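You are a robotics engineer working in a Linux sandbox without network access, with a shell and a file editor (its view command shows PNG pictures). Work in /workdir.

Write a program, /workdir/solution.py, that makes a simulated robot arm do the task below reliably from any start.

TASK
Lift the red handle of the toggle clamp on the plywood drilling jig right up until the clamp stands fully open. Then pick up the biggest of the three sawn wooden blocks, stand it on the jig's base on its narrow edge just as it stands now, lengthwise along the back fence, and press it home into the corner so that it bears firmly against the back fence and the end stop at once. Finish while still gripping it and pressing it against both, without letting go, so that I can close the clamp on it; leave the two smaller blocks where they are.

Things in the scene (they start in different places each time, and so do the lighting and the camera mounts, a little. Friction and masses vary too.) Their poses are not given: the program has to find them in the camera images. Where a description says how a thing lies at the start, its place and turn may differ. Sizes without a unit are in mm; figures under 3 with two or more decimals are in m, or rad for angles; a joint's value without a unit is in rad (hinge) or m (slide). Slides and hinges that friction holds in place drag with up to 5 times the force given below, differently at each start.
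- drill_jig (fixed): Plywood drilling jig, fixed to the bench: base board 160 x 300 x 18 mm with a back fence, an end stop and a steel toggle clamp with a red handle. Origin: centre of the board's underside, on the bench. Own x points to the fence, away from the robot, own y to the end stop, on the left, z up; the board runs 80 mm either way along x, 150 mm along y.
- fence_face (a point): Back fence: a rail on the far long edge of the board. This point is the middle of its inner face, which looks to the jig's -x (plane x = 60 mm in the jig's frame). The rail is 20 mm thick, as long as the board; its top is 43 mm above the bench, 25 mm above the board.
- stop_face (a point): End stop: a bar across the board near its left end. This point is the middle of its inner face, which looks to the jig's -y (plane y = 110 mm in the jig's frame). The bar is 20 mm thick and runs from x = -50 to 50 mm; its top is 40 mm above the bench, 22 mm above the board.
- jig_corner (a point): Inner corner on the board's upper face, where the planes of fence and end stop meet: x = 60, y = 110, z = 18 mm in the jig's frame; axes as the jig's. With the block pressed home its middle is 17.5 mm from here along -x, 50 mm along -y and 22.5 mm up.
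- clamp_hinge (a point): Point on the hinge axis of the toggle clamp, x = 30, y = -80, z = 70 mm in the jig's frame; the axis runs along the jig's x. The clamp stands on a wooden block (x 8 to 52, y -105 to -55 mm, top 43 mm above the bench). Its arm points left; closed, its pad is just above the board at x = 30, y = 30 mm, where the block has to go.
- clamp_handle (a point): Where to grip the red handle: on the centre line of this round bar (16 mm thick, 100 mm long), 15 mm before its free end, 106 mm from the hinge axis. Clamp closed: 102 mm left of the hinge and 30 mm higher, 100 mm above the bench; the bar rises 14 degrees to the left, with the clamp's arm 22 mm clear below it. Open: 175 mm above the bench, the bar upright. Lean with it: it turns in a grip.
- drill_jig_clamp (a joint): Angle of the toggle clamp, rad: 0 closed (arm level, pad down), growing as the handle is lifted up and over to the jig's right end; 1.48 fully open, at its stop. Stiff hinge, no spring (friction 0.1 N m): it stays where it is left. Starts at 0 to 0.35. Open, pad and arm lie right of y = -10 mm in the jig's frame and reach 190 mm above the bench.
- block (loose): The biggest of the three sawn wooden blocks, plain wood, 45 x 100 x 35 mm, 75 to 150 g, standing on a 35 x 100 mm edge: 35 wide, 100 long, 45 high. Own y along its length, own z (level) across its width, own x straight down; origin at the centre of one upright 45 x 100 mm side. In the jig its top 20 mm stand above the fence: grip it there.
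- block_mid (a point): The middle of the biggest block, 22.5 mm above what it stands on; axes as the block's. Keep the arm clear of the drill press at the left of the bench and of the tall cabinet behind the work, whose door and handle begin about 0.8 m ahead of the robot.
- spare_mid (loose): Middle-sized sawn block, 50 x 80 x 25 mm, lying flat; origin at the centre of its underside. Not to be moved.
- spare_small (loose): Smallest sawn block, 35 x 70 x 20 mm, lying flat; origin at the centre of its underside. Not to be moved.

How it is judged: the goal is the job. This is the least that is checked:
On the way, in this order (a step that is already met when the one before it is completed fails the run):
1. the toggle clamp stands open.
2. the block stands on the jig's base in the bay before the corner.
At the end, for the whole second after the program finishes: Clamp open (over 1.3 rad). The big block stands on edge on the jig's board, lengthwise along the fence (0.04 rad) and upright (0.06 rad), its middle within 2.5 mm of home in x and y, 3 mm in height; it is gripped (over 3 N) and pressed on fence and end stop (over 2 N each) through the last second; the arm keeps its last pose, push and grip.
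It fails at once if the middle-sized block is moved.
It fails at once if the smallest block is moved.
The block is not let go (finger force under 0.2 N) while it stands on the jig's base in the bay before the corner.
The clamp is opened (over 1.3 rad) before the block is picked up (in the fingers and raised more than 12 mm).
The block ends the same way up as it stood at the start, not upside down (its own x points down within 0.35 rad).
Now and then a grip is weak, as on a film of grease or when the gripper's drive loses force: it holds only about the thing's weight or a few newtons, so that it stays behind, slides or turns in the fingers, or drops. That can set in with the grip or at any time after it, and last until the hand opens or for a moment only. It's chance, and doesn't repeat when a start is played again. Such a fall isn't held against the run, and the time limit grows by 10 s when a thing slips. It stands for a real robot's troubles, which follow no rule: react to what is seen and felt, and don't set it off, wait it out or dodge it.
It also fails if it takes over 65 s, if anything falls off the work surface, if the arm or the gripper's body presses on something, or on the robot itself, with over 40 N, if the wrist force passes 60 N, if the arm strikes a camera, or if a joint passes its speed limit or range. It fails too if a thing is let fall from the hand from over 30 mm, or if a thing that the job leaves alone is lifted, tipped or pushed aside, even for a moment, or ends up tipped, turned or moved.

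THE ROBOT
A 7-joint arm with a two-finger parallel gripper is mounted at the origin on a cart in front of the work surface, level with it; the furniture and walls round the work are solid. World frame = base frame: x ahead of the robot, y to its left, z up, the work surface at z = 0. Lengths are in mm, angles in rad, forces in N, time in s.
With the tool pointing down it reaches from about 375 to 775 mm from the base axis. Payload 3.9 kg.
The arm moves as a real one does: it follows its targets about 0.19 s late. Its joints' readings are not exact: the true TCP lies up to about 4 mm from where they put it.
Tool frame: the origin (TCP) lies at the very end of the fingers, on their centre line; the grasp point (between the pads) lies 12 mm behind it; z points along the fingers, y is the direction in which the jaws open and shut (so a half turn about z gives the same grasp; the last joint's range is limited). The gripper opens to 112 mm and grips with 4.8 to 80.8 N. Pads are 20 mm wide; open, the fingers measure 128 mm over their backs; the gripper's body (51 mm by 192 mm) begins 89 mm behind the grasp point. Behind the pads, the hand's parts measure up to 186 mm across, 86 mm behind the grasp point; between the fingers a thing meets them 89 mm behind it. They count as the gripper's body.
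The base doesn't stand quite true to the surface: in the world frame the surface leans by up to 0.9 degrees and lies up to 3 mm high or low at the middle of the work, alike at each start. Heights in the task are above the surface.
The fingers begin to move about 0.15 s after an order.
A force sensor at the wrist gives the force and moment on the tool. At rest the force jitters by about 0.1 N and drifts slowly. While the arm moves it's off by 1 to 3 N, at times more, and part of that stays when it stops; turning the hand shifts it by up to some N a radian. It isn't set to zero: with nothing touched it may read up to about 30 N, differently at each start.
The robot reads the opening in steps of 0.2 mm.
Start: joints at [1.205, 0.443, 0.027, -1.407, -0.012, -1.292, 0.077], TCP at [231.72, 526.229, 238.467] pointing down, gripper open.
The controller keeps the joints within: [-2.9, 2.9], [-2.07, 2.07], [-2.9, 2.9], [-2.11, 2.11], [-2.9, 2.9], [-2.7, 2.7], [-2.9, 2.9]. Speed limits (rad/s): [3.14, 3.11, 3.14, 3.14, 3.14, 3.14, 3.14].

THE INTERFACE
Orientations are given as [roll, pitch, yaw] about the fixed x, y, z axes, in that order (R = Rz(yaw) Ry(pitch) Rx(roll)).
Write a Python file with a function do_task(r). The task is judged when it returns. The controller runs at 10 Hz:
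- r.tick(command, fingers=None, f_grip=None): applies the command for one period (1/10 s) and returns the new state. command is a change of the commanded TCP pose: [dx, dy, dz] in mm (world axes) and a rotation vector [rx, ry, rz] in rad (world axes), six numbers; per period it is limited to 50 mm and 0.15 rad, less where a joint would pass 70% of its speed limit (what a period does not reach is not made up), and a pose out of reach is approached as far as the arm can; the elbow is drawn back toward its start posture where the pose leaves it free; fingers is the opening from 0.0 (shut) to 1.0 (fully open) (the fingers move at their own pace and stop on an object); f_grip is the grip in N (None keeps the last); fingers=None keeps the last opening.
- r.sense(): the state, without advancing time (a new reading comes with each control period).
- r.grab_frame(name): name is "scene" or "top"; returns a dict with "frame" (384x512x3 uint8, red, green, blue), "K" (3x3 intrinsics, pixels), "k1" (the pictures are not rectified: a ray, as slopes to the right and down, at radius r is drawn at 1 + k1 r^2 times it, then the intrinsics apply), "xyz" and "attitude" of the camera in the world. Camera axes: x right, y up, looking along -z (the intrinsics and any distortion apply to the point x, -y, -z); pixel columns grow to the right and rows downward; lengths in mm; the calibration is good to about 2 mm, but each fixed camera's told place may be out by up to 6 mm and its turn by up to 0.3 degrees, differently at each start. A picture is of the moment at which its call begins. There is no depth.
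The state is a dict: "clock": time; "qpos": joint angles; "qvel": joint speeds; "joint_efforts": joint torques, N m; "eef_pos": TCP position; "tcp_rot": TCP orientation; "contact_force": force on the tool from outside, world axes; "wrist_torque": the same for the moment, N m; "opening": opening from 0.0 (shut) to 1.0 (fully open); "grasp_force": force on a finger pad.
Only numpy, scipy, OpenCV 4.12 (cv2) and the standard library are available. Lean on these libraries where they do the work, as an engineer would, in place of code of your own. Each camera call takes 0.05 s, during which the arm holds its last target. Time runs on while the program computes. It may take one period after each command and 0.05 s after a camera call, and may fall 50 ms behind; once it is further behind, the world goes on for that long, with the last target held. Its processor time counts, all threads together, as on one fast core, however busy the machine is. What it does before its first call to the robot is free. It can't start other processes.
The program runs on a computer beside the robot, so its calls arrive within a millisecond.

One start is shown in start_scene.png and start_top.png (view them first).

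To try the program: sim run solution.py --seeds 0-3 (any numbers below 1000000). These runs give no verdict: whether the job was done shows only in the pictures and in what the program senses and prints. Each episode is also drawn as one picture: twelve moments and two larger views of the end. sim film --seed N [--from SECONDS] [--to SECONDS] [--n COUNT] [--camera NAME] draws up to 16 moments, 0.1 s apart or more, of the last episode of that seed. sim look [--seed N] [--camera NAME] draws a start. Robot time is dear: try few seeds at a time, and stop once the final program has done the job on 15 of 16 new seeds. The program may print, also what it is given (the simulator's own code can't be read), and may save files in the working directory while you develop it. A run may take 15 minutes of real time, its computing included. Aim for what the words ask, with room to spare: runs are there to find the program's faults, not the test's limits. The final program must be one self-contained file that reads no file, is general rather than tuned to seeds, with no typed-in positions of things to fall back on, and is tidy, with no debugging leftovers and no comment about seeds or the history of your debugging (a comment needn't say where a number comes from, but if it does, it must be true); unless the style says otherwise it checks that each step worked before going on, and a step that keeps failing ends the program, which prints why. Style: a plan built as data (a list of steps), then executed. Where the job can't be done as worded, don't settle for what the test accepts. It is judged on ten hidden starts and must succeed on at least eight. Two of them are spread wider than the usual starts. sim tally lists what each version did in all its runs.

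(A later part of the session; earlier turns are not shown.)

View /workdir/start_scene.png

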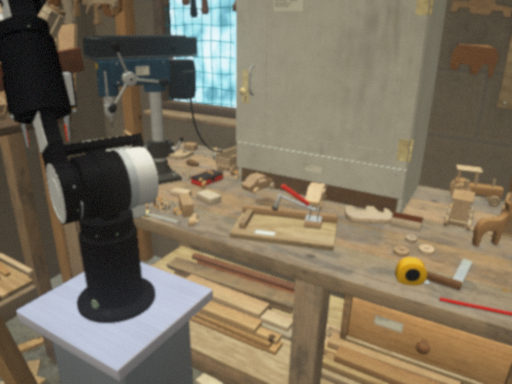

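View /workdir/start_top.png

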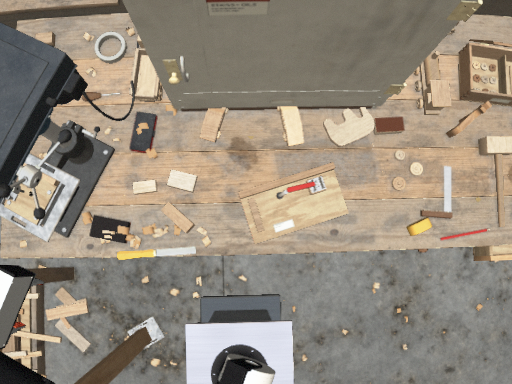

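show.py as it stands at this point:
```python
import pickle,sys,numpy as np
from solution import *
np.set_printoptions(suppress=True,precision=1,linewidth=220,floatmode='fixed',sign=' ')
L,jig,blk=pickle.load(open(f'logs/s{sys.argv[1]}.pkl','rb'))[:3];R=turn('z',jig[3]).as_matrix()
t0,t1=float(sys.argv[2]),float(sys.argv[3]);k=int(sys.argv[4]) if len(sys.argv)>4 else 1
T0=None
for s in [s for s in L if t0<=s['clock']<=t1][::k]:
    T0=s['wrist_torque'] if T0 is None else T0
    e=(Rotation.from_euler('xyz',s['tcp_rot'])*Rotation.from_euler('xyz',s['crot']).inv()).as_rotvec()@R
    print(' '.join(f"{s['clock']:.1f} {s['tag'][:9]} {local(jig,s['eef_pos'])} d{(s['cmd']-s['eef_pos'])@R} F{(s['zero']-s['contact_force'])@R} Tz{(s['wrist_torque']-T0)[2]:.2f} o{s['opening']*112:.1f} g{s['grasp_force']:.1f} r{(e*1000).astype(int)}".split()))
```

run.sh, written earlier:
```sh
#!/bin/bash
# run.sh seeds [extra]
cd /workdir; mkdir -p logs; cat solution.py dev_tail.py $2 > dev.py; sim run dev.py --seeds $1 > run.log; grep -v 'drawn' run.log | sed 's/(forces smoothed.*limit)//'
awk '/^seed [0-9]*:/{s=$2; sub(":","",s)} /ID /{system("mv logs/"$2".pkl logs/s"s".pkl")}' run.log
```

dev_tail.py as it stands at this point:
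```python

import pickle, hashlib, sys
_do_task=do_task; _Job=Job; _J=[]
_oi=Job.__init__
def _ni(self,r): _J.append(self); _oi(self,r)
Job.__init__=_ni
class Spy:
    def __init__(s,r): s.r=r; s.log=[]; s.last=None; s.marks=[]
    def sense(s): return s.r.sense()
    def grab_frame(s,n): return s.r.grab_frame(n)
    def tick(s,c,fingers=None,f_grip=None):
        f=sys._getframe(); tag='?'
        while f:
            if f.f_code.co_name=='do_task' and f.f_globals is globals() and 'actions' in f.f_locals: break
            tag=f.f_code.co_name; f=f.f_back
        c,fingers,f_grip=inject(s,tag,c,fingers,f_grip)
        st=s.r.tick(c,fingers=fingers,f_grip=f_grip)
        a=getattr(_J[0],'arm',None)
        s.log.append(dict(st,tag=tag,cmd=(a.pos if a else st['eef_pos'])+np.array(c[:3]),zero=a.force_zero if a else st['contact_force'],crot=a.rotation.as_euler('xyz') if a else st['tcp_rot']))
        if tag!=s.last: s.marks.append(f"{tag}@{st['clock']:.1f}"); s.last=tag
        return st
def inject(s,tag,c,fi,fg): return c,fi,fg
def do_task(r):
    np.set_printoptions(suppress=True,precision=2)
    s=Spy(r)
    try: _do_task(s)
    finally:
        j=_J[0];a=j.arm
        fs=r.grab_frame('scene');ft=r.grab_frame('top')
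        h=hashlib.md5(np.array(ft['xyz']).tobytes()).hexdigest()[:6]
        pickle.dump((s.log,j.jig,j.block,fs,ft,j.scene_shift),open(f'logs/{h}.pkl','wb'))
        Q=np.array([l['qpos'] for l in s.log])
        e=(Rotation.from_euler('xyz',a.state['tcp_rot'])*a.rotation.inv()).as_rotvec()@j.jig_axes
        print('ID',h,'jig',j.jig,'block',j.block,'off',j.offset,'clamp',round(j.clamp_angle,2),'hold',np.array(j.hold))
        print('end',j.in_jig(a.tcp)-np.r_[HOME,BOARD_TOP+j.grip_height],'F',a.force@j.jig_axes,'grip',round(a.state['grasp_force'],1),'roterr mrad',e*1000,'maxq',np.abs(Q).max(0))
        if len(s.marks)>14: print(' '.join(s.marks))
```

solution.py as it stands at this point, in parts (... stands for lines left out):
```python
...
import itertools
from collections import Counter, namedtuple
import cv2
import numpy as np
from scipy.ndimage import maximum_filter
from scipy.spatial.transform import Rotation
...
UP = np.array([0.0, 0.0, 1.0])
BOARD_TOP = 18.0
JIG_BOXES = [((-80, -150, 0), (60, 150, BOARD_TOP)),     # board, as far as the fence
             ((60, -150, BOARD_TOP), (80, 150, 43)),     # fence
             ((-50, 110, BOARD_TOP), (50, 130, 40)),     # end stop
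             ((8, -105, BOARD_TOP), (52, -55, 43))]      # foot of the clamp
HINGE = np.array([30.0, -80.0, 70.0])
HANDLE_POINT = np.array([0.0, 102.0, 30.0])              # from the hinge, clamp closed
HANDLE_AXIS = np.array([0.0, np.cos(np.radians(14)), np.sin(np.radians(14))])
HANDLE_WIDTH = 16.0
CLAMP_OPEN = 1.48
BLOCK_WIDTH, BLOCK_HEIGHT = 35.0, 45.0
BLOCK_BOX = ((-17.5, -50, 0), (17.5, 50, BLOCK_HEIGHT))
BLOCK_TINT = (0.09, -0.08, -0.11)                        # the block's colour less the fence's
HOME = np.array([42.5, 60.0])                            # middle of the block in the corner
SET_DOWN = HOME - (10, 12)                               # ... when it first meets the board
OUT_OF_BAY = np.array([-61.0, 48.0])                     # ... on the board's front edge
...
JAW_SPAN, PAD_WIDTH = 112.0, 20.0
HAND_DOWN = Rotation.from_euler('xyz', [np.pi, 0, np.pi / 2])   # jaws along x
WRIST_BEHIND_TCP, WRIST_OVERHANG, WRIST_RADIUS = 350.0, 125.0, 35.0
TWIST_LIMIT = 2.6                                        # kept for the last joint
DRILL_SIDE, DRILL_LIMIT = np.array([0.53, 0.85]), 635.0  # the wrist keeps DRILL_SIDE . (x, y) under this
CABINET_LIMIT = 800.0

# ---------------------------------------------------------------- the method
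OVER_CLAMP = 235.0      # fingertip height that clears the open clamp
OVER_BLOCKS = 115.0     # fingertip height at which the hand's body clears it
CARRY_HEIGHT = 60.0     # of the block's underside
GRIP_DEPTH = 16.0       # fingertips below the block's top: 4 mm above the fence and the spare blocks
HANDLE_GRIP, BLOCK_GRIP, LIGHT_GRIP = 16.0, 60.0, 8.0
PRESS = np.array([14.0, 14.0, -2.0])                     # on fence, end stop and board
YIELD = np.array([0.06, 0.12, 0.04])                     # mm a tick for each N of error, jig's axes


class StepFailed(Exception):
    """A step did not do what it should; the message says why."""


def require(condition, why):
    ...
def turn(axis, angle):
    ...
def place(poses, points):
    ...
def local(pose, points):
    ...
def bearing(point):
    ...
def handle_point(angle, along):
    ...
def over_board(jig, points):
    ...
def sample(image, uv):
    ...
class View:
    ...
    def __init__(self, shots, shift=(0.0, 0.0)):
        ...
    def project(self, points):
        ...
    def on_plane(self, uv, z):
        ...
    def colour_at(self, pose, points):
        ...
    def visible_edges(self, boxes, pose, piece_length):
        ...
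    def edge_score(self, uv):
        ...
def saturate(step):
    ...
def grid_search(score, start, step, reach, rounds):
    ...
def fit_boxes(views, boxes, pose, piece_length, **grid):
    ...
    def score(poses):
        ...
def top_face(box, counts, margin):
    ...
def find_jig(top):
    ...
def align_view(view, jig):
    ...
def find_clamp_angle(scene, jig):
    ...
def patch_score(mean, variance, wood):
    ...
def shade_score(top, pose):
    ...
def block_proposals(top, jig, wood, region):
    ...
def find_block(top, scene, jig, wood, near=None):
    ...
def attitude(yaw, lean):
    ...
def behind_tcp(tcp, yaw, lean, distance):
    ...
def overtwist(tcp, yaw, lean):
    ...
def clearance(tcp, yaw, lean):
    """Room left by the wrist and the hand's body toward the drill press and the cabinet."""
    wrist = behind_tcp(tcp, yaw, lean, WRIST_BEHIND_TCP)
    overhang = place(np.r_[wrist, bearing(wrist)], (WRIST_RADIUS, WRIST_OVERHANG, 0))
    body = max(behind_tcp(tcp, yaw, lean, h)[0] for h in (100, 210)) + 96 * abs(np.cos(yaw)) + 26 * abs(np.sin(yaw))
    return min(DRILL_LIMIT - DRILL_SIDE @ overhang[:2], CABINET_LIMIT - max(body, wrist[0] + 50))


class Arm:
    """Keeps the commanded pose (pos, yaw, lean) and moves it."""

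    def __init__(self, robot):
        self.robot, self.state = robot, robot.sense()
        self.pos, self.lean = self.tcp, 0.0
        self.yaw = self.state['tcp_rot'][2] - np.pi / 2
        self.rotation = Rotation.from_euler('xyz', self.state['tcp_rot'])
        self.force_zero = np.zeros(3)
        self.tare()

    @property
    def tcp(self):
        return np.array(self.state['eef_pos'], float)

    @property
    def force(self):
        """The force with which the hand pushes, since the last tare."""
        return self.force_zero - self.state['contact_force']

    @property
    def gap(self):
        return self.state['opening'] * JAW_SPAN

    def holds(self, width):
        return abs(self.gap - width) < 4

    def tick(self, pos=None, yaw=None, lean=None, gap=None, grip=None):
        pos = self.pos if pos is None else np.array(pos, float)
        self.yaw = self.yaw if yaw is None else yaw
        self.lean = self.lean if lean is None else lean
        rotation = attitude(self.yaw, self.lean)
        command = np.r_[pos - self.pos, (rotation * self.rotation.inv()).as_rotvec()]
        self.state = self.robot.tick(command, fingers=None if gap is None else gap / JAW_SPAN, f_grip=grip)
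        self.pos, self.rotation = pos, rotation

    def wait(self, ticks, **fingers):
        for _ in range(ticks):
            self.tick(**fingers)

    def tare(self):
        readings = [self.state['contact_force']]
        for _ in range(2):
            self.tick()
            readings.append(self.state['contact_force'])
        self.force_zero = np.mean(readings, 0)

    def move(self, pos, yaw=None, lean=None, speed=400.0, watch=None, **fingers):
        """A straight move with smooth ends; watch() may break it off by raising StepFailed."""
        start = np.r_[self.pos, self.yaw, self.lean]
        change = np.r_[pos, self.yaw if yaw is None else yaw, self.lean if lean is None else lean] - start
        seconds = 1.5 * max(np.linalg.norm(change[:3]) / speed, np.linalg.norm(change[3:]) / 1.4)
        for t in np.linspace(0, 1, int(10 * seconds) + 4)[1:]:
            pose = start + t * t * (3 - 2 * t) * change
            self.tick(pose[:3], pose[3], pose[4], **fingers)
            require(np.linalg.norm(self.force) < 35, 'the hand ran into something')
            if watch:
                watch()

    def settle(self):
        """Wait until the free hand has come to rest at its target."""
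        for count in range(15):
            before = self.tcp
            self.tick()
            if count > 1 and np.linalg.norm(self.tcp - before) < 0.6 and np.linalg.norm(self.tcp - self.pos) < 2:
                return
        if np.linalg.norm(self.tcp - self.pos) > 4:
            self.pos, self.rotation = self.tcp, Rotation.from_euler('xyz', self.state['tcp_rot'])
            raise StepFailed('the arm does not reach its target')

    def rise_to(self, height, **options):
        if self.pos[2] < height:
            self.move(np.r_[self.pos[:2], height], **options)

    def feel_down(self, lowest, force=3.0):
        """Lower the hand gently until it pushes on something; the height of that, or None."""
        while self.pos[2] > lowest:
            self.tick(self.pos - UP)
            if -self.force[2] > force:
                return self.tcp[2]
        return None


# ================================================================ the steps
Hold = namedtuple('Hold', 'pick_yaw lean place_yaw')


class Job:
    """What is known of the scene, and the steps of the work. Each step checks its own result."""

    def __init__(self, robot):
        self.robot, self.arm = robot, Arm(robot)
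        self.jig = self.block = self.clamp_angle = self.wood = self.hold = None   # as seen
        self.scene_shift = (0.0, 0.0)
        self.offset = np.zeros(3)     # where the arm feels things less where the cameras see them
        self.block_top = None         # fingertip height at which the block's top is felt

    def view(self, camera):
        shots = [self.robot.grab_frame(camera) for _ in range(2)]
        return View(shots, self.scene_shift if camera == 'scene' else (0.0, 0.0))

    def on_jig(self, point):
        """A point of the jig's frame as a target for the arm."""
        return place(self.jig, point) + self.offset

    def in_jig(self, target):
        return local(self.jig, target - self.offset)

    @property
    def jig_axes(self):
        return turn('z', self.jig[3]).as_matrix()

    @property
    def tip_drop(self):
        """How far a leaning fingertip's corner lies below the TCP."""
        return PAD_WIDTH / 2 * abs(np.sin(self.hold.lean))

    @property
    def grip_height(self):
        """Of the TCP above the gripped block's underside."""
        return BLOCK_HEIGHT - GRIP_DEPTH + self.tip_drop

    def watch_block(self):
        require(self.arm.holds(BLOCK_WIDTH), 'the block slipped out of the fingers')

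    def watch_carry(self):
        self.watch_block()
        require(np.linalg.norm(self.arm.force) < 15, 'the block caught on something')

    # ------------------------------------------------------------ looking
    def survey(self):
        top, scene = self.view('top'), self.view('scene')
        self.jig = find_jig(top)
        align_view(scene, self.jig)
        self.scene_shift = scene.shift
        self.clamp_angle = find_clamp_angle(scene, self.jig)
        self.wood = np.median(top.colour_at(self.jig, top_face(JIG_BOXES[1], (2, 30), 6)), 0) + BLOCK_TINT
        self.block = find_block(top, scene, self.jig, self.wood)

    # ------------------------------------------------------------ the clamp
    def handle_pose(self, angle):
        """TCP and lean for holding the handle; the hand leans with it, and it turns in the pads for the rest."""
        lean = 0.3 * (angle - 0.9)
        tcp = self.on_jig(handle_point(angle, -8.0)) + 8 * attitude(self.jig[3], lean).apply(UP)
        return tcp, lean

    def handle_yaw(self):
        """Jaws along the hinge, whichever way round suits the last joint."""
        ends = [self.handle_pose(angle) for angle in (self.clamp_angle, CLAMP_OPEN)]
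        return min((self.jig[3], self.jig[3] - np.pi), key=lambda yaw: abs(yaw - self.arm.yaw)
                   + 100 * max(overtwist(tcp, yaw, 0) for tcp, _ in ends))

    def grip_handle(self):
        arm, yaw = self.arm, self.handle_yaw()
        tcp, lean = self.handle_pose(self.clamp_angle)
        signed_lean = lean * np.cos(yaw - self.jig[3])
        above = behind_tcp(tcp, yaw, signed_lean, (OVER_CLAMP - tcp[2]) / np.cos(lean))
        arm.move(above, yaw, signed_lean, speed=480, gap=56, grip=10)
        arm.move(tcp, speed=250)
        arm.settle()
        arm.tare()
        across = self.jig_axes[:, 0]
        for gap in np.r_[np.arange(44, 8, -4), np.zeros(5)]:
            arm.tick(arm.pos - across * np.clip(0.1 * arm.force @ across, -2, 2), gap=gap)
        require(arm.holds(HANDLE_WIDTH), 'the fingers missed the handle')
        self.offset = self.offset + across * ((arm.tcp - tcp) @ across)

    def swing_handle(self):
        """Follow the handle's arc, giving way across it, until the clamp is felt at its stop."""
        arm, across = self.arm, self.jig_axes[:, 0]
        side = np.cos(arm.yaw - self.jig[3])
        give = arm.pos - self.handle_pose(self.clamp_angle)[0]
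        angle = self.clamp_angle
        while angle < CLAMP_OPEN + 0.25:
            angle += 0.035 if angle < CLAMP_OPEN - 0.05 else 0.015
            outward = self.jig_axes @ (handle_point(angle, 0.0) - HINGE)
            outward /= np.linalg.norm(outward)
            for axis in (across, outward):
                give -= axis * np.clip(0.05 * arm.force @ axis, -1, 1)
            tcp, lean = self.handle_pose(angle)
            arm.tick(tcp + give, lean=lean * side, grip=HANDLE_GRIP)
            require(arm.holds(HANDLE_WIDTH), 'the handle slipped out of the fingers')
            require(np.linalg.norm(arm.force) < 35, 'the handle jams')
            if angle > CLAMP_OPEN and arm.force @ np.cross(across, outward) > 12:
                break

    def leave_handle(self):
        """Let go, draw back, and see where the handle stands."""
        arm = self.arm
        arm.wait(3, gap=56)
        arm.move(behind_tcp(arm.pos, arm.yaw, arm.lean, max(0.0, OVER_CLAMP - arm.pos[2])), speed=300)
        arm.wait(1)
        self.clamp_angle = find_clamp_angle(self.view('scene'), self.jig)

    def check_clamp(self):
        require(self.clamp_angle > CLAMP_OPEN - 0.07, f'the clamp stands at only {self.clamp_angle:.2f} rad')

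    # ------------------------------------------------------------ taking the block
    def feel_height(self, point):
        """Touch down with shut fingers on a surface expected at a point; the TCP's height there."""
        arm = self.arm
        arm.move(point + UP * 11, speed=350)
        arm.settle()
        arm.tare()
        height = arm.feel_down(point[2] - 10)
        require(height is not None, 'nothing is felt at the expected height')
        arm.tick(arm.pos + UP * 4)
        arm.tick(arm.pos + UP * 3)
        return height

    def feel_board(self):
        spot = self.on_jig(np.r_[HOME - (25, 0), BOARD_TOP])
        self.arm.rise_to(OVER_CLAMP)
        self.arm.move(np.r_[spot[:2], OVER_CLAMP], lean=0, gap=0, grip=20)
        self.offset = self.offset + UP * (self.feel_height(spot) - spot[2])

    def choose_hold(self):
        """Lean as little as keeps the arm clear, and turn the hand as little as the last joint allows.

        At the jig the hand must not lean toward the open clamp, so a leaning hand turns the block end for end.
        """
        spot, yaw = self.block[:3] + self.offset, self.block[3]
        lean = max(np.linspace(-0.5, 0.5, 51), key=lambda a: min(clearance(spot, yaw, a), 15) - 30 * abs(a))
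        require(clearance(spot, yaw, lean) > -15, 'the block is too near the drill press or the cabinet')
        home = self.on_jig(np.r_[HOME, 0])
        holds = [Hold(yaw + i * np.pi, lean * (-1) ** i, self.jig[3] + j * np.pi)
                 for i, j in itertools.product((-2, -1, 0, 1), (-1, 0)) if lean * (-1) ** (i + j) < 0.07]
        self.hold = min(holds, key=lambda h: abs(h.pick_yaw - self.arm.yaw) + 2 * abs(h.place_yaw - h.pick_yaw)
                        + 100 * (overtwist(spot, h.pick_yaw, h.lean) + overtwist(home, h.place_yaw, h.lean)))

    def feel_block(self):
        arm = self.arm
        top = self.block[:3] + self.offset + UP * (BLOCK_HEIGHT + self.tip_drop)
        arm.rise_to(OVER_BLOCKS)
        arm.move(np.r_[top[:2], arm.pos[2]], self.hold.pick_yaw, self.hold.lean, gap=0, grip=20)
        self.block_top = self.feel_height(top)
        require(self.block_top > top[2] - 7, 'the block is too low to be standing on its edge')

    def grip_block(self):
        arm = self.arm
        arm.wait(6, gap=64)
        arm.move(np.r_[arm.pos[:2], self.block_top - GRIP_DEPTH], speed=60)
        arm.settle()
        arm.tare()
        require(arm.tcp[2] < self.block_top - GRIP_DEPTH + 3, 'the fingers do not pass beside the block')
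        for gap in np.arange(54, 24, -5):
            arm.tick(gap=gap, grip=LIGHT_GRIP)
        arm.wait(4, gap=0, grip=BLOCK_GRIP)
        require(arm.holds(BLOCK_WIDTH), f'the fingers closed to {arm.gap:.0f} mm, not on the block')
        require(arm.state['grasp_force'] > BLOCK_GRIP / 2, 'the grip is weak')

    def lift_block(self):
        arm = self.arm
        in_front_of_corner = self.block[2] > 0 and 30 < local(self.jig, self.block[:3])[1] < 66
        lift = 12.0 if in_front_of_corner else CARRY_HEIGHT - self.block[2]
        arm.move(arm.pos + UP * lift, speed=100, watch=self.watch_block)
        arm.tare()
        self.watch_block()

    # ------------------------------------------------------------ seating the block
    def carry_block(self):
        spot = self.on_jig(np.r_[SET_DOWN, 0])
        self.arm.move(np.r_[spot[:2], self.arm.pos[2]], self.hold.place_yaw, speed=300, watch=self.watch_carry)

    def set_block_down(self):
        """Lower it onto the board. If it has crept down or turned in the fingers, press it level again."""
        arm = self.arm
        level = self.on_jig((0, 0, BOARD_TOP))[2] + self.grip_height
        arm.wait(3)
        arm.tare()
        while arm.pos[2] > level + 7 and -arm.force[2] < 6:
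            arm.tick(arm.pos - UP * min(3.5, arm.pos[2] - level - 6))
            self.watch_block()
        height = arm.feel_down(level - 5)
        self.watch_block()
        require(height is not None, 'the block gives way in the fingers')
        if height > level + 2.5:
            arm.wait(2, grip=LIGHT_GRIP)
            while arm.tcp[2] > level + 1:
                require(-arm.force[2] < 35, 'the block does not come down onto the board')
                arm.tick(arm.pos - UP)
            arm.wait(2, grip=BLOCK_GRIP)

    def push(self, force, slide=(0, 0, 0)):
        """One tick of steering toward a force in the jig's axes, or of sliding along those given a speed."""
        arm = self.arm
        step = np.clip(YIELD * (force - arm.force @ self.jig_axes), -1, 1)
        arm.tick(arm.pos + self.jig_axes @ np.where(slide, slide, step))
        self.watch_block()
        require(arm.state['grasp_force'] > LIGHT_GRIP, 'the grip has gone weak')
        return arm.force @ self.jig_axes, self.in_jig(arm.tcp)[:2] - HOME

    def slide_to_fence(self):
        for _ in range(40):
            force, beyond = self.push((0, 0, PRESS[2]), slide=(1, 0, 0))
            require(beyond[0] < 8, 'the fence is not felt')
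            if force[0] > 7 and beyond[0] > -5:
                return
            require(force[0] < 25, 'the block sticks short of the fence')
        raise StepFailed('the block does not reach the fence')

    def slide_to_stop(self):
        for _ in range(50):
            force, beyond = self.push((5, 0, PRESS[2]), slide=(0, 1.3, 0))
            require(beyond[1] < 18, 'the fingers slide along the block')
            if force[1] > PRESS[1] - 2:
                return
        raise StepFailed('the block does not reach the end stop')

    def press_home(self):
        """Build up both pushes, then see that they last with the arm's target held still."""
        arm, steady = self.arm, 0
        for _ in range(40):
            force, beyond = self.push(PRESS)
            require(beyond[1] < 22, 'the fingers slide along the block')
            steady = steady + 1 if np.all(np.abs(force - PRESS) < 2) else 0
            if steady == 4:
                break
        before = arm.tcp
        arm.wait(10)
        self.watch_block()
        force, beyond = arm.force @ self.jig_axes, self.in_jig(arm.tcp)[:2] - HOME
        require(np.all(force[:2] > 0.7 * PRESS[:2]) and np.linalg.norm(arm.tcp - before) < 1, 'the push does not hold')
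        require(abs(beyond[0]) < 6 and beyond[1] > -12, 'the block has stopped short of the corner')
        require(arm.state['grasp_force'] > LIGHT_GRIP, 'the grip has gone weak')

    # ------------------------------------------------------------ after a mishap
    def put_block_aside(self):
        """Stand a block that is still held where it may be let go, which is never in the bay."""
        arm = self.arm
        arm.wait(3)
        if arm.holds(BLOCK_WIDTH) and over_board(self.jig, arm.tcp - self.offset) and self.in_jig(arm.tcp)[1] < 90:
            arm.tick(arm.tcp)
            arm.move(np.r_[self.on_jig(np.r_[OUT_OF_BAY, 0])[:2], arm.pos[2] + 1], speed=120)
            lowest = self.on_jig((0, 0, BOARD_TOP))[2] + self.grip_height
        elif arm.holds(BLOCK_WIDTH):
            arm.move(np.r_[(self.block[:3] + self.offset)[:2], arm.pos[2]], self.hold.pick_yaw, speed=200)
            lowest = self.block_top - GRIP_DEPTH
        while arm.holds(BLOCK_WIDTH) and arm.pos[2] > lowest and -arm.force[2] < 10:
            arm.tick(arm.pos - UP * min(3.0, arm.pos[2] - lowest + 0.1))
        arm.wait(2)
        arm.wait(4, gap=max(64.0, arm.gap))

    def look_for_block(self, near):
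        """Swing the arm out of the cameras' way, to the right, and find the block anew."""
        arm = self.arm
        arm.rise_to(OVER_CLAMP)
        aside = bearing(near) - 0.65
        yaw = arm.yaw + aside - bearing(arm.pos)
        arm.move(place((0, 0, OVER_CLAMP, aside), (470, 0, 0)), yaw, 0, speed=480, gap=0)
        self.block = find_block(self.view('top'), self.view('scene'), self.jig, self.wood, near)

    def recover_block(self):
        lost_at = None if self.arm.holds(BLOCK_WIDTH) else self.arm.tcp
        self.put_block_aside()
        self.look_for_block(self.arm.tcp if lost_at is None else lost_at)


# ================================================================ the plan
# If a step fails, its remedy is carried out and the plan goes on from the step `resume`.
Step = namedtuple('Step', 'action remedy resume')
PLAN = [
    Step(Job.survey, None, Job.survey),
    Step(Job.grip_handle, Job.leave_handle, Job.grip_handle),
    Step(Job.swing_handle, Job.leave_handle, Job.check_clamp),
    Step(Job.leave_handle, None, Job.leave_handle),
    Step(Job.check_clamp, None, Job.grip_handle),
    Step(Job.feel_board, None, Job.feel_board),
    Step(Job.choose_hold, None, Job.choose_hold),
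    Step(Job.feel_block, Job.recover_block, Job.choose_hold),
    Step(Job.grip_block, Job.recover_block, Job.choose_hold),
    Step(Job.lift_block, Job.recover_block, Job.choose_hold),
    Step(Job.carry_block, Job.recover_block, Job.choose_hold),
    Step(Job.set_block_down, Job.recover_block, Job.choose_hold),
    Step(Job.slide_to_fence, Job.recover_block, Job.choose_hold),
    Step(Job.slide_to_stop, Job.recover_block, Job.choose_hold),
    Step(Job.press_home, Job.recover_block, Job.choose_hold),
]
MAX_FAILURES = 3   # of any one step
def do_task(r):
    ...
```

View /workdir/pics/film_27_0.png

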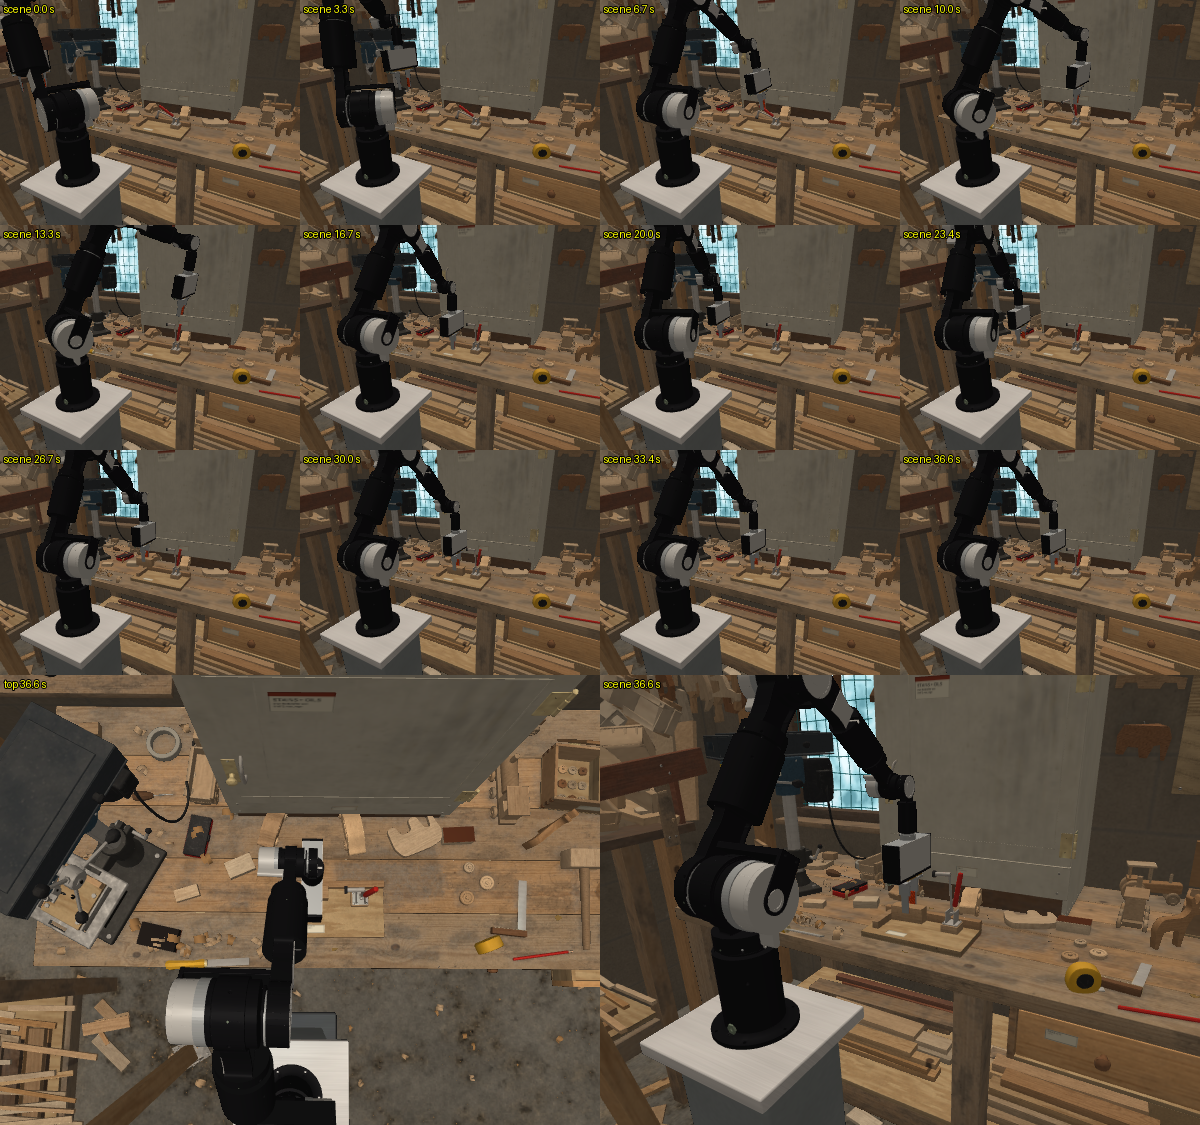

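```bash
cd /workdir; python3 - <<'E'
s=open('solution.py').read()
def rep(a,b):
    global s
    assert s.count(a)==1,a
    s=s.replace(a,b)
rep("""PRESS = np.array([14.0, 14.0, -2.0])                     # on fence, end stop and board
YIELD = np.array([0.06, 0.12, 0.04])                     # mm a tick for each N of error, jig's axes
""","""PRESS = 15.0                                             # on the fence and on the end stop
BEAR_DOWN = (6.0, 14.0)                                  # least and most push on the board
YIELD = np.array([0.07, 0.12, 0.04])                     # mm a tick for each N of error, jig's axes
YAW_YIELD = 0.005                                        # rad a tick for each N m
""")
rep("""        self.force_zero = np.zeros(3)
        self.tare()
""","""        self.force_zero, self.moment_zero = self.state['contact_force'], self.state['wrist_torque']
""")
rep("""        return self.force_zero - self.state['contact_force']
""","""        return np.subtract(self.force_zero, self.state['contact_force'])

    @property
    def moment(self):
        \"\"\"The moment with which the hand twists about its own axis, upward positive, since the last tare.\"\"\"
        return np.subtract(self.state['wrist_torque'], self.moment_zero) @ self.rotation.apply(UP)
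""")
rep("""        readings = [self.state['contact_force']]
        for _ in range(2):
            self.tick()
            readings.append(self.state['contact_force'])
        self.force_zero = np.mean(readings, 0)
""","""        readings = []
        for _ in range(2):
            self.tick()
            readings.append([self.state['contact_force'], self.state['wrist_torque']])
        self.force_zero, self.moment_zero = np.mean(readings, 0)
""")
rep("""        arm.tick(arm.pos + UP * 4)
        arm.tick(arm.pos + UP * 3)
        return height
""","""        while arm.tcp[2] < height + 2 and arm.pos[2] < height + 20:
            arm.tick(arm.pos + UP * 3)
        return height
""")
rep("""        self.block_top = None         # fingertip height at which the block's top is felt
""","""        self.block_top = None         # TCP height at which the block's top is felt
        self.seat_height = None       # TCP height at which the gripped block stands on the board
""")
rep("""        for gap in np.arange(54, 24, -5):""","""        for gap in np.arange(54, 14, -5):""")
rep("""        arm.wait(4, gap=0, grip=BLOCK_GRIP)""","""        arm.wait(3, gap=0, grip=BLOCK_GRIP)""")
a=s.index("            arm.wait(2, grip=BLOCK_GRIP)\n"); b=s.index("    # ------------------------------------------------------------ after a mishap")
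s=s[:a]+'''            arm.wait(2, grip=BLOCK_GRIP)
        self.seat_height = arm.tcp[2]
        arm.tick(np.r_[arm.pos[:2], self.seat_height - 1])

    def push(self, on_fence=0.0, on_stop=0.0, slide=(0, 0, 0)):
        """One tick of steering toward these pushes, or of sliding along an axis of the jig given a speed.

        The block is kept down on the board, and may turn until it lies flush.
        Returns the pushes felt, and how far the hand is beyond its place at home, in the jig's axes.
        """
        arm = self.arm
        force = arm.force @ self.jig_axes
        wanted = (on_fence, on_stop, -np.clip(-force[2], *BEAR_DOWN))
        step = np.where(slide, slide, np.clip(YIELD * (wanted - force), -1, 1))
        arm.tick(arm.pos + self.jig_axes @ step, arm.yaw - YAW_YIELD * np.clip(arm.moment, -0.5, 0.5))
        return self.feel_seat()

    def feel_seat(self):
        arm = self.arm
        beyond = np.r_[self.in_jig(arm.tcp)[:2] - HOME, arm.tcp[2] - self.seat_height]
        self.watch_block()
        require(arm.state['grasp_force'] > LIGHT_GRIP, 'the grip has gone weak')
        require(beyond[1] < 18 and beyond[2] > -2.5, 'the fingers slide on the block')
        require(beyond[0] < 8, 'the fence is not felt')
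        return arm.force @ self.jig_axes, beyond

    def slide_to_fence(self):
        for _ in range(40):
            force, beyond = self.push(slide=(1, 0, 0))
            if force[0] > 7 and beyond[0] > -4:
                return
            require(force[0] < 25, 'the block sticks short of the fence')
        raise StepFailed('the block does not reach the fence')

    def slide_to_stop(self):
        for _ in range(50):
            force, beyond = self.push(on_fence=6, slide=(0, 1.3, 0))
            if force[1] > PRESS and beyond[1] > -12:
                return
            require(force[1] < 30, 'the block sticks short of the end stop')
        raise StepFailed('the block does not reach the end stop')

    def press_home(self):
        """Bring the block fully down, then build up both pushes."""
        for _ in range(15):
            force, beyond = self.push(6, PRESS * 0.7)
            if beyond[2] < 0.7 and -force[2] > BEAR_DOWN[0] - 2:
                break
        steady = 0
        for _ in range(50):
            force, _ = self.push(PRESS, PRESS)
            steady = steady + 1 if np.all(np.abs(force[:2] - PRESS) < 2.5) else 0
            if steady == 5:
                return
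        raise StepFailed('the pushes do not build up')

    def check_hold(self):
        """With the arm's target held still, the block must stay put and pressed."""
        before = self.arm.tcp
        self.arm.wait(10)
        force, beyond = self.feel_seat()
        require(np.all(force[:2] > 0.65 * PRESS), 'the pushes do not last')
        require(np.linalg.norm(self.arm.tcp - before) < 1, 'the hand creeps')
        require(beyond[2] < 1.8, 'the block has ridden up off the board')

'''+s[b:]
rep("""    Step(Job.press_home, Job.recover_block, Job.choose_hold),
""","""    Step(Job.press_home, Job.recover_block, Job.choose_hold),
    Step(Job.check_hold, None, Job.press_home),
""")
open('solution.py','w').write(s)
E
sed -i "s/'grip',round/'dz',round(a.tcp[2]-(j.seat_height or 0),2),'M',round(a.moment,2),'dyaw',round(a.yaw-j.hold.place_yaw,3),'grip',round/" dev_tail.py
./run.sh 19; ./run.sh 14;python3 show.py 14 27 50
```

```text
seed 19: ran (54.28 s, 1.88 s of it while the program computed)
  peaks : {'wrist_N': 28.72, 'joint_speed': 0.36}
  printed:
    grip_block failed: the grip is weak
    Done: the clamp is open and the block is held against the fence and the end stop.
    ID f65bab jig [524.31 -43.13   0.     0.02] block [564.32 341.39   0.    -0.11] off [-3.71 -0.08  3.8 ] clamp 1.48 hold [-0.11  0.2  -3.12]
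    end [  0.66 -10.36   1.12] F [ 17.08  14.92 -14.95] dz 0.67 M -0.08 dyaw 0.014 grip 59.9 roterr mrad [-15.45  21.82  -8.55] maxq [1.2  0.74 0.62 1.77 0.26 1.4  1.97]
    grip_handle@1.9 swing_handle@7.2 leave_handle@12.2 feel_board@13.3 feel_block@18.1 grip_block@23.1 recover_block@26.3 feel_block@30.5 grip_block@35.7 lift_block@38.9 carry_block@40.3 set_block_down@43.8 slide_to_fence@46.2 slide_to_stop@47.8 press_home@48.7 check_hold@52.0
1 run
seed 14: ran (40.0 s, 1.3 s of it while the program computed)
  peaks : {'wrist_N': 36.64, 'joint_speed': 0.42}
  printed:
    Done: the clamp is open and the block is held against the fence and the end stop.
    ID 36696e jig [ 482.4  -288.35    0.      0.27] block [519.5   66.     0.     0.13] off [1.28 0.36 1.8 ] clamp 1.48 hold [0.13 0.   0.27]
    end [1.06 1.88 1.57] F [16.63 15.81 -5.6 ] dz 0.91 M -0.02 dyaw -0.008 grip 59.5 roterr mrad [ -5.7    9.39 -11.42] maxq [1.2  0.85 0.34 1.84 0.1  1.77 2.43]
1 run
27.0 lift_bloc [ 128.7 332.0 34.3] d[ 2.9 -0.4 14.0] F[ 0.6 0.2 2.4] Tz0.00 o34.6 g59.5 r[ 1 8 0]
27.1 lift_bloc [ 129.5 332.0 40.0] d[ 2.2 -0.4 15.3] F[-0.4 0.8 1.5] Tz-0.00 o34.6 g59.5 r[ 1 7 0]
27.2 lift_bloc [ 130.7 332.1 47.9] d[ 1.0 -0.5 14.8] F[-0.3 0.7 1.4] Tz-0.00 o34.6 g59.5 r[ 1 3 0]
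27.3 lift_bloc [ 131.5 332.1 56.1] d[ 0.2 -0.5 14.1] F[-0.9 0.7 1.1] Tz-0.02 o34.6 g59.5 r[ 2 1 0]
27.4 lift_bloc [ 131.8 332.2 64.0] d[-0.1 -0.6 13.2] F[-0.7 0.4 1.7] Tz-0.01 o34.6 g59.5 r[ 2 0 0]
27.5 lift_bloc [ 132.0 332.4 71.5] d[-0.3 -0.8 11.9] F[-0.6 -0.2 0.9] Tz-0.01 o34.6 g59.5 r[ 2 0 0]
27.6 lift_bloc [ 132.0 332.5 78.3] d[-0.4 -0.9 10.0] F[-1.2 0.0 1.4] Tz-0.01 o34.6 g59.5 r[ 3 0 0]
27.7 lift_bloc [ 132.1 332.7 84.1] d[-0.4 -1.1 7.5] F[-0.5 0.0 1.0] Tz-0.02 o34.6 g59.5 r[ 3 0 -1]
27.8 lift_bloc [ 132.1 332.3 88.7] d[-0.4 -0.7 4.1] F[ 0.5 -0.4 1.4] Tz-0.02 o34.6 g59.5 r[ 2 0 0]
27.9 lift_bloc [ 132.1 332.1 91.5] d[-0.4 -0.6 1.2] F[ 0.0 -0.3 1.3] Tz-0.02 o34.6 g59.5 r[ 2 0 0]
28.0 lift_bloc [ 132.0 332.0 92.7] d[-0.3 -0.4 0.0] F[-0.2 0.1 1.4] Tz-0.02 o34.6 g59.5 r[ 1 0 0]
28.1 carry_blo [ 131.9 332.0 93.0] d[-1.2 -3.2 -0.3] F[-0.1 0.4 -0.2] Tz-0.00 o34.6 g59.5 r[ 1 0 0]
28.2 carry_blo [ 131.9 331.9 93.3] d[ -3.9 -11.2 -0.5] F[-0.2 -0.1 0.3] Tz-0.01 o34.6 g59.5 r[ 1 0 0]
28.3 carry_blo [ 131.7 329.4 94.0] d[ -8.1 -21.2 -1.2] F[-0.3 -0.8 0.3] Tz-0.02 o34.6 g59.5 r[ 1 -1 4]
28.4 carry_blo [ 129.7 320.0 94.9] d[-11.7 -28.2 -2.1] F[ 0.1 -0.6 0.2] Tz-0.02 o34.6 g59.5 r[ 1 -2 3]
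28.5 carry_blo [ 123.6 305.8 94.6] d[-12.3 -33.4 -1.8] F[-0.2 -0.1 0.3] Tz-0.01 o34.6 g59.5 r[ 0 0 0]
28.6 carry_blo [ 117.7 288.7 94.6] d[-14.0 -38.2 -1.9] F[-0.3 0.1 0.4] Tz-0.01 o34.6 g59.5 r[ 0 1 -2]
28.7 carry_blo [ 111.2 269.1 94.7] d[-15.7 -42.1 -2.0] F[ 0.2 0.0 -0.6] Tz-0.01 o34.6 g59.5 r[ 0 1 -3]
28.8 carry_blo [ 103.8 247.1 94.8] d[-16.8 -44.8 -2.1] F[ 0.3 0.1 -1.0] Tz-0.00 o34.6 g59.5 r[-1 1 -3]
28.9 carry_blo [ 95.5 223.6 94.9] d[-17.1 -46.3 -2.1] F[-0.1 -0.5 -0.4] Tz-0.02 o34.6 g59.5 r[-1 2 -4]
29.0 carry_blo [ 85.8 199.6 94.9] d[-15.8 -47.0 -2.2] F[ 2.5 -0.2 0.5] Tz-0.01 o34.6 g59.5 r[-2 2 -4]
29.1 carry_blo [ 78.2 174.5 96.7] d[-16.4 -45.5 -4.0] F[ 0.6 -0.7 -0.2] Tz0.00 o34.6 g59.5 r[-4 -3 -5]
29.2 carry_blo [ 70.2 149.7 98.0] d[-16.0 -42.6 -5.2] F[-0.6 1.3 -1.3] Tz0.00 o34.6 g59.5 r[-5 -5 -6]
29.3 carry_blo [ 61.5 126.2 98.1] d[-14.0 -38.5 -5.4] F[-0.4 1.3 0.4] Tz-0.00 o34.6 g59.5 r[-6 -5 -8]
29.4 carry_blo [ 53.3 104.2 98.2] d[-11.4 -32.8 -5.5] F[-0.6 0.4 0.4] Tz-0.00 o34.6 g59.5 r[ -6 -4 -11]
29.5 carry_blo [ 45.8 84.9 98.3] d[ -8.3 -26.0 -5.6] F[ 0.3 0.7 -0.4] Tz0.01 o34.6 g59.5 r[ -6 -4 -13]
29.6 carry_blo [ 40.3 69.7 98.2] d[ -5.5 -18.8 -5.4] F[ 0.4 1.1 -0.7] Tz-0.00 o34.6 g59.5 r[ -5 -4 -13]
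29.7 carry_blo [ 36.4 58.1 97.8] d[ -2.6 -10.1 -5.0] F[ 0.1 0.2 -0.3] Tz-0.02 o34.6 g59.5 r[ -5 -3 -10]
29.8 set_block [ 34.7 51.9 96.2] d[-0.9 -3.9 -3.5] F[-0.2 0.2 0.5] Tz-0.00 o34.6 g59.5 r[-2 -2 -6]
29.9 set_block [ 34.1 49.5 94.8] d[-0.2 -1.5 -2.0] F[ 0.3 0.9 0.1] Tz0.02 o34.6 g59.5 r[ 0 -1 -3]
30.0 set_block [ 34.0 48.8 94.1] d[-0.2 -0.8 -1.3] F[ 0.2 0.3 0.2] Tz-0.00 o34.6 g59.5 r[ 0 0 -1]
30.1 set_block [ 34.2 48.7 93.7] d[-0.3 -0.7 -1.0] F[ 0.2 0.1 0.1] Tz0.00 o34.6 g59.5 r[ 0 0 0]
30.2 set_block [ 34.2 48.6 93.6] d[-0.4 -0.6 -0.8] F[-0.1 0.3 -0.0] Tz0.01 o34.6 g59.5 r[ 1 0 0]
30.3 set_block [ 34.2 48.5 93.5] d[-0.3 -0.5 -4.2] F[ 0.0 0.1 -0.0] Tz-0.01 o34.6 g59.5 r[ 1 0 0]
30.4 set_block [ 33.9 48.6 92.5] d[-0.1 -0.6 -6.7] F[ 0.2 0.1 -0.6] Tz-0.00 o34.6 g59.5 r[ 2 1 0]
30.5 set_block [ 34.9 47.8 90.4] d[-1.0 0.2 -8.2] F[ 0.1 0.5 -0.3] Tz0.00 o34.6 g59.5 r[ 1 0 0]
30.6 set_block [ 35.6 47.2 87.3] d[-1.8 0.8 -8.5] F[-0.4 0.6 -0.4] Tz-0.00 o34.6 g59.5 r[ 0 -1 0]
30.7 set_block [ 34.9 47.7 83.1] d[-1.0 0.3 -7.9] F[-0.5 0.4 -0.5] Tz-0.00 o34.6 g59.5 r[ 1 0 0]
30.8 set_block [ 34.5 47.9 79.3] d[-0.7 0.1 -7.6] F[-0.3 0.6 0.2] Tz0.00 o34.6 g59.5 r[ 1 0 0]
30.9 set_block [ 34.3 48.1 75.6] d[-0.5 -0.1 -7.4] F[-0.0 -0.1 -0.4] Tz0.01 o34.6 g59.5 r[ 1 0 0]
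31.0 set_block [ 34.2 48.2 72.0] d[-0.4 -0.2 -7.3] F[-0.1 -0.2 -0.8] Tz0.01 o34.6 g59.5 r[ 1 0 0]
31.1 set_block [ 34.2 48.2 68.5] d[-0.3 -0.2 -7.2] F[ 0.1 0.1 -0.2] Tz-0.00 o34.6 g59.5 r[ 1 0 0]
31.2 set_block [ 34.1 48.2 65.0] d[-0.3 -0.2 -7.2] F[-0.1 -0.3 -0.1] Tz0.00 o34.6 g59.5 r[ 1 0 0]
31.3 set_block [ 34.1 48.2 61.5] d[-0.3 -0.2 -6.7] F[-0.2 -0.4 0.2] Tz0.01 o34.6 g59.5 r[ 1 0 0]
31.4 set_block [ 34.1 48.3 58.2] d[-0.2 -0.3 -4.4] F[-0.1 -0.2 0.0] Tz-0.01 o34.6 g59.5 r[ 1 0 0]
31.5 set_block [ 34.0 48.3 55.9] d[-0.2 -0.3 -3.1] F[ 0.2 -0.0 -0.4] Tz0.00 o34.6 g59.5 r[ 1 0 0]
31.6 set_block [ 34.0 48.3 54.5] d[-0.2 -0.3 -2.7] F[ 0.0 -0.2 -0.2] Tz-0.01 o34.6 g59.5 r[ 1 0 0]
31.7 set_block [ 34.1 48.2 53.4] d[-0.2 -0.2 -2.6] F[-0.5 -0.1 -0.6] Tz0.00 o34.6 g59.5 r[ 1 0 0]
31.8 set_block [ 34.1 48.2 52.4] d[-0.3 -0.2 -2.6] F[-0.2 -0.3 0.1] Tz0.00 o34.6 g59.5 r[ 1 0 0]
31.9 set_block [ 34.1 48.2 51.4] d[-0.3 -0.2 -2.6] F[-0.2 0.0 -0.1] Tz0.01 o34.6 g59.5 r[ 1 0 0]
32.0 set_block [ 34.1 48.2 50.4] d[-0.2 -0.2 -2.6] F[-0.3 -0.2 0.3] Tz0.00 o34.6 g59.5 r[ 1 0 0]
32.1 set_block [ 34.1 48.2 49.5] d[-0.3 -0.2 -2.7] F[ 0.7 -1.1 -8.3] Tz0.00 o34.6 g59.6 r[ 1 0 0]
32.2 set_block [ 34.2 48.1 49.4] d[-0.3 -0.1 -1.0] F[ 1.2 -1.8 -12.9] Tz0.00 o34.6 g59.6 r[ 1 0 0]
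32.3 slide_to_ [ 34.2 48.1 49.4] d[ 0.6 0.1 -1.0] F[ 1.5 -1.9 -12.8] Tz-0.01 o34.6 g59.6 r[ 1 0 0]
32.4 slide_to_ [ 34.2 48.1 49.4] d[ 1.6 0.4 -1.0] F[ 0.4 -2.5 -11.9] Tz0.02 o34.6 g59.6 r[ 0 0 0]
32.5 slide_to_ [ 34.3 48.0 49.5] d[ 2.6 0.7 -1.0] F[ 1.6 -1.6 -12.6] Tz0.02 o34.6 g59.6 r[ 0 0 0]
32.6 slide_to_ [ 34.3 48.0 49.4] d[ 3.5 0.9 -1.0] F[ 1.7 -1.0 -12.5] Tz0.03 o34.6 g59.6 r[ 0 0 -1]
32.7 slide_to_ [ 34.5 47.9 49.4] d[ 4.3 1.1 -1.0] F[ 2.7 -2.4 -18.0] Tz-0.00 o34.6 g59.6 r[ 0 0 -3]
32.8 slide_to_ [ 35.3 47.5 49.4] d[ 4.6 1.9 -0.8] F[ 3.1 -2.1 -17.9] Tz-0.01 o34.6 g59.6 r[ 0 0 -4]
32.9 slide_to_ [ 36.0 47.1 49.4] d[ 4.8 2.5 -0.7] F[ 2.9 -1.9 -17.3] Tz-0.00 o34.6 g59.6 r[ 0 0 -5]
33.0 slide_to_ [ 36.5 46.9 49.4] d[ 5.4 2.9 -0.5] F[ 2.5 -1.4 -16.0] Tz-0.01 o34.6 g59.6 r[ 0 0 -6]
33.1 slide_to_ [ 37.0 46.7 49.5] d[ 5.8 3.3 -0.5] F[ 2.7 -1.4 -15.1] Tz-0.00 o34.6 g59.6 r[ 0 0 -7]
33.2 slide_to_ [ 37.7 46.5 49.5] d[ 6.2 3.7 -0.4] F[ 2.5 -1.4 -14.3] Tz-0.01 o34.6 g59.6 r[ 0 0 -8]
33.3 slide_to_ [ 38.6 46.4 49.5] d[ 6.3 4.0 -0.4] F[ 2.5 -0.2 -13.5] Tz-0.02 o34.6 g59.6 r[ 0 0 -8]
33.4 slide_to_ [ 39.6 46.4 49.5] d[ 6.3 4.0 -0.5] F[ 2.8 0.4 -12.8] Tz-0.02 o34.6 g59.6 r[-1 0 -8]
33.5 slide_to_ [ 40.6 46.4 49.5] d[ 6.3 3.9 -0.4] F[ 2.6 0.1 -13.0] Tz-0.02 o34.6 g59.6 r[-1 0 -8]
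33.6 slide_to_ [ 41.6 46.5 49.5] d[ 6.3 3.8 -0.5] F[ 2.8 0.1 -13.1] Tz-0.02 o34.6 g59.6 r[-1 0 -8]
33.7 slide_to_ [ 42.6 46.5 49.5] d[ 6.3 3.8 -0.5] F[ 2.7 0.1 -13.6] Tz-0.01 o34.6 g59.6 r[-1 0 -8]
33.8 slide_to_ [ 43.6 46.4 49.5] d[ 6.3 3.8 -0.5] F[ 3.0 0.3 -13.6] Tz-0.02 o34.6 g59.6 r[-1 0 -8]
33.9 slide_to_ [ 44.2 46.4 49.5] d[ 6.7 3.8 -0.5] F[ 4.7 0.1 -14.8] Tz-0.09 o34.6 g59.5 r[ 0 0 -8]
34.0 slide_to_ [ 44.3 46.5 49.6] d[ 7.5 3.7 -0.5] F[ 6.1 -0.6 -16.6] Tz-0.17 o34.6 g59.5 r[ 0 1 -9]
34.1 slide_to_ [ 44.4 46.5 49.6] d[ 8.4 3.8 -0.4] F[ 8.0 -1.1 -18.0] Tz-0.24 o34.6 g59.5 r[ 0 3 -10]
34.2 slide_to_ [ 44.5 46.5 49.6] d[ 8.2 5.1 -0.2] F[ 9.5 -0.8 -18.5] Tz-0.32 o34.6 g59.4 r[ 0 5 -10]
34.3 slide_to_ [ 44.6 46.6 49.6] d[ 7.8 6.3 -0.1] F[ 10.8 1.9 -16.1] Tz-0.41 o34.6 g59.4 r[ 0 5 -10]
34.4 slide_to_ [ 44.7 46.7 49.6] d[ 7.4 7.5 -0.0] F[ 12.7 5.5 -14.2] Tz-0.46 o34.6 g59.3 r[ 0 6 -10]
34.5 slide_to_ [ 44.8 46.9 49.7] d[ 6.8 8.6 -0.1] F[ 17.5 6.3 -14.7] Tz-0.37 o34.6 g59.4 r[-1 7 -8]
34.6 slide_to_ [ 44.8 47.3 49.6] d[ 6.1 9.4 0.1] F[ 18.0 8.8 -26.4] Tz-0.26 o34.6 g59.5 r[-1 8 -7]
34.7 slide_to_ [ 44.7 47.8 49.5] d[ 5.3 10.3 0.6] F[ 14.5 10.1 -34.0] Tz-0.13 o34.6 g59.6 r[-2 8 -6]
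34.8 slide_to_ [ 44.7 49.4 49.5] d[ 4.7 10.0 1.4] F[ 12.3 8.7 -30.3] Tz-0.13 o34.6 g59.6 r[-2 8 -5]
34.9 slide_to_ [ 44.7 51.1 49.6] d[ 4.3 9.5 2.0] F[ 9.0 6.5 -25.1] Tz-0.17 o34.6 g59.5 r[-2 8 -4]
35.0 slide_to_ [ 44.7 53.1 49.6] d[ 4.1 8.9 2.4] F[ 7.1 5.4 -20.0] Tz-0.22 o34.6 g59.5 r[-2 8 -2]
35.1 slide_to_ [ 44.7 54.9 49.6] d[ 4.0 8.4 2.6] F[ 6.0 4.5 -17.7] Tz-0.23 o34.6 g59.5 r[-1 8 -1]
35.2 slide_to_ [ 44.7 56.9 49.7] d[ 4.0 7.7 2.7] F[ 5.2 4.3 -16.0] Tz-0.18 o34.6 g59.5 r[ 0 8 -1]
35.3 slide_to_ [ 44.7 58.7 49.7] d[ 4.0 7.2 2.8] F[ 5.2 4.0 -14.8] Tz-0.14 o34.6 g59.5 r[ 0 8 0]
35.4 slide_to_ [ 44.7 60.3 49.7] d[ 4.1 6.9 2.8] F[ 5.5 4.2 -15.3] Tz-0.09 o34.6 g59.5 r[ 0 9 0]
35.5 slide_to_ [ 44.7 61.5 49.7] d[ 4.1 7.0 2.9] F[ 7.2 8.7 -13.0] Tz-0.02 o34.6 g59.6 r[ 0 9 0]
35.6 slide_to_ [ 44.8 61.6 49.7] d[ 4.0 8.2 2.9] F[ 6.3 11.1 -10.3] Tz0.15 o34.6 g59.6 r[-1 8 0]
35.7 slide_to_ [ 44.8 61.6 49.8] d[ 4.0 9.5 2.8] F[ 6.1 15.1 -8.8] Tz0.29 o34.6 g59.7 r[-3 7 -1]
35.8 press_hom [ 44.8 61.7 49.9] d[ 4.0 8.8 2.7] F[ 6.4 17.7 -7.6] Tz0.33 o34.6 g59.7 r[-4 5 -2]
35.9 press_hom [ 44.8 61.8 50.0] d[ 4.6 8.5 2.6] F[ 6.5 18.0 -7.0] Tz0.31 o34.6 g59.7 r[-5 5 -4]
36.0 press_hom [ 44.7 61.8 50.0] d[ 5.2 8.1 2.6] F[ 6.4 18.1 -6.8] Tz0.32 o34.6 g59.7 r[-5 5 -5]
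36.1 press_hom [ 44.7 61.8 50.0] d[ 5.8 7.7 2.6] F[ 6.5 18.2 -7.0] Tz0.32 o34.6 g59.7 r[-5 5 -7]
36.2 press_hom [ 44.8 61.8 50.0] d[ 6.3 7.3 2.6] F[ 6.4 18.2 -7.0] Tz0.31 o34.6 g59.7 r[-5 5 -8]
36.3 press_hom [ 44.8 61.7 50.0] d[ 6.9 7.0 2.6] F[ 6.1 17.9 -6.8] Tz0.27 o34.6 g59.7 r[-5 5 -9]
36.4 press_hom [ 44.8 61.8 50.0] d[ 7.5 6.6 2.6] F[ 8.7 16.1 -4.8] Tz0.19 o34.6 g59.6 r[ -5 5 -10]
36.5 press_hom [ 44.8 61.8 50.2] d[ 7.9 6.4 2.4] F[ 8.8 14.6 -1.6] Tz0.11 o34.6 g59.6 r[ -4 5 -11]
36.6 press_hom [ 44.8 61.9 50.3] d[ 8.4 6.4 2.0] F[ 8.6 13.1 1.0] Tz0.06 o34.6 g59.5 r[ -4 6 -11]
36.7 press_hom [ 44.8 61.9 50.5] d[ 8.8 6.6 1.6] F[ 8.5 12.3 2.7] Tz0.04 o34.6 g59.5 r[ -4 6 -12]
36.8 press_hom [ 44.8 61.9 50.6] d[ 9.3 6.9 1.2] F[ 8.7 11.5 3.5] Tz0.04 o34.6 g59.5 r[ -3 6 -12]
36.9 press_hom [ 44.8 61.9 50.6] d[ 9.7 7.4 0.7] F[ 9.2 11.2 3.9] Tz0.04 o34.6 g59.5 r[ -4 6 -12]
37.0 press_hom [ 44.8 61.9 50.5] d[ 10.1 7.8 0.4] F[10.2 10.4 -0.8] Tz0.04 o34.6 g59.5 r[ -3 7 -12]
37.1 press_hom [ 44.8 61.9 50.4] d[ 10.5 8.4 0.3] F[11.5 11.9 -3.3] Tz0.03 o34.6 g59.5 r[ -3 7 -12]
37.2 press_hom [ 44.9 61.9 50.4] d[ 10.6 8.8 0.3] F[13.4 13.0 -5.1] Tz-0.09 o34.6 g59.5 r[ -4 8 -12]
37.3 press_hom [ 44.9 61.9 50.4] d[ 10.8 9.0 0.2] F[14.7 14.0 -5.9] Tz-0.09 o34.6 g59.5 r[ -5 8 -12]
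37.4 press_hom [ 44.9 61.9 50.4] d[ 10.8 9.1 0.2] F[15.5 14.8 -5.9] Tz-0.07 o34.6 g59.5 r[ -5 9 -11]
37.5 press_hom [ 44.9 61.9 50.3] d[ 10.8 9.1 0.2] F[16.3 15.6 -5.7] Tz-0.04 o34.6 g59.5 r[ -5 9 -11]
37.6 press_hom [ 44.9 61.9 50.4] d[ 10.7 9.1 0.2] F[16.5 15.9 -5.5] Tz-0.02 o34.6 g59.5 r[ -5 9 -11]
37.7 check_hol [ 44.9 61.9 50.4] d[ 10.7 9.1 0.2] F[16.5 15.9 -5.6] Tz0.00 o34.6 g59.5 r[ -5 9 -11]
37.8 check_hol [ 44.9 61.9 50.4] d[ 10.7 9.1 0.2] F[16.6 15.9 -5.6] Tz0.01 o34.6 g59.5 r[ -5 9 -11]
37.9 check_hol [ 44.9 61.9 50.3] d[ 10.7 9.1 0.2] F[16.5 15.9 -5.5] Tz0.02 o34.6 g59.5 r[ -5 9 -11]
38.0 check_hol [ 44.9 61.9 50.4] d[ 10.7 9.1 0.2] F[16.5 15.8 -5.5] Tz0.03 o34.6 g59.5 r[ -5 9 -11]
38.1 check_hol [ 44.9 61.9 50.4] d[ 10.7 9.1 0.2] F[16.6 15.8 -5.6] Tz0.02 o34.6 g59.5 r[ -5 9 -11]
38.2 check_hol [ 44.9 61.9 50.4] d[ 10.6 9.1 0.2] F[16.6 15.9 -5.5] Tz0.02 o34.6 g59.5 r[ -5 9 -11]
38.3 check_hol [ 44.9 61.9 50.4] d[ 10.7 9.1 0.2] F[16.5 15.9 -5.4] Tz0.03 o34.6 g59.5 r[ -5 9 -11]
38.4 check_hol [ 44.9 61.9 50.4] d[ 10.6 9.1 0.2] F[16.6 16.0 -5.4] Tz0.02 o34.6 g59.5 r[ -5 9 -11]
38.5 check_hol [ 44.9 61.9 50.4] d[ 10.7 9.1 0.2] F[16.5 15.9 -5.5] Tz0.02 o34.6 g59.5 r[ -5 9 -11]
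38.6 check_hol [ 44.9 61.9 50.4] d[ 10.7 9.1 0.2] F[16.6 15.8 -5.6] Tz0.03 o34.6 g59.5 r[ -5 9 -11]
```

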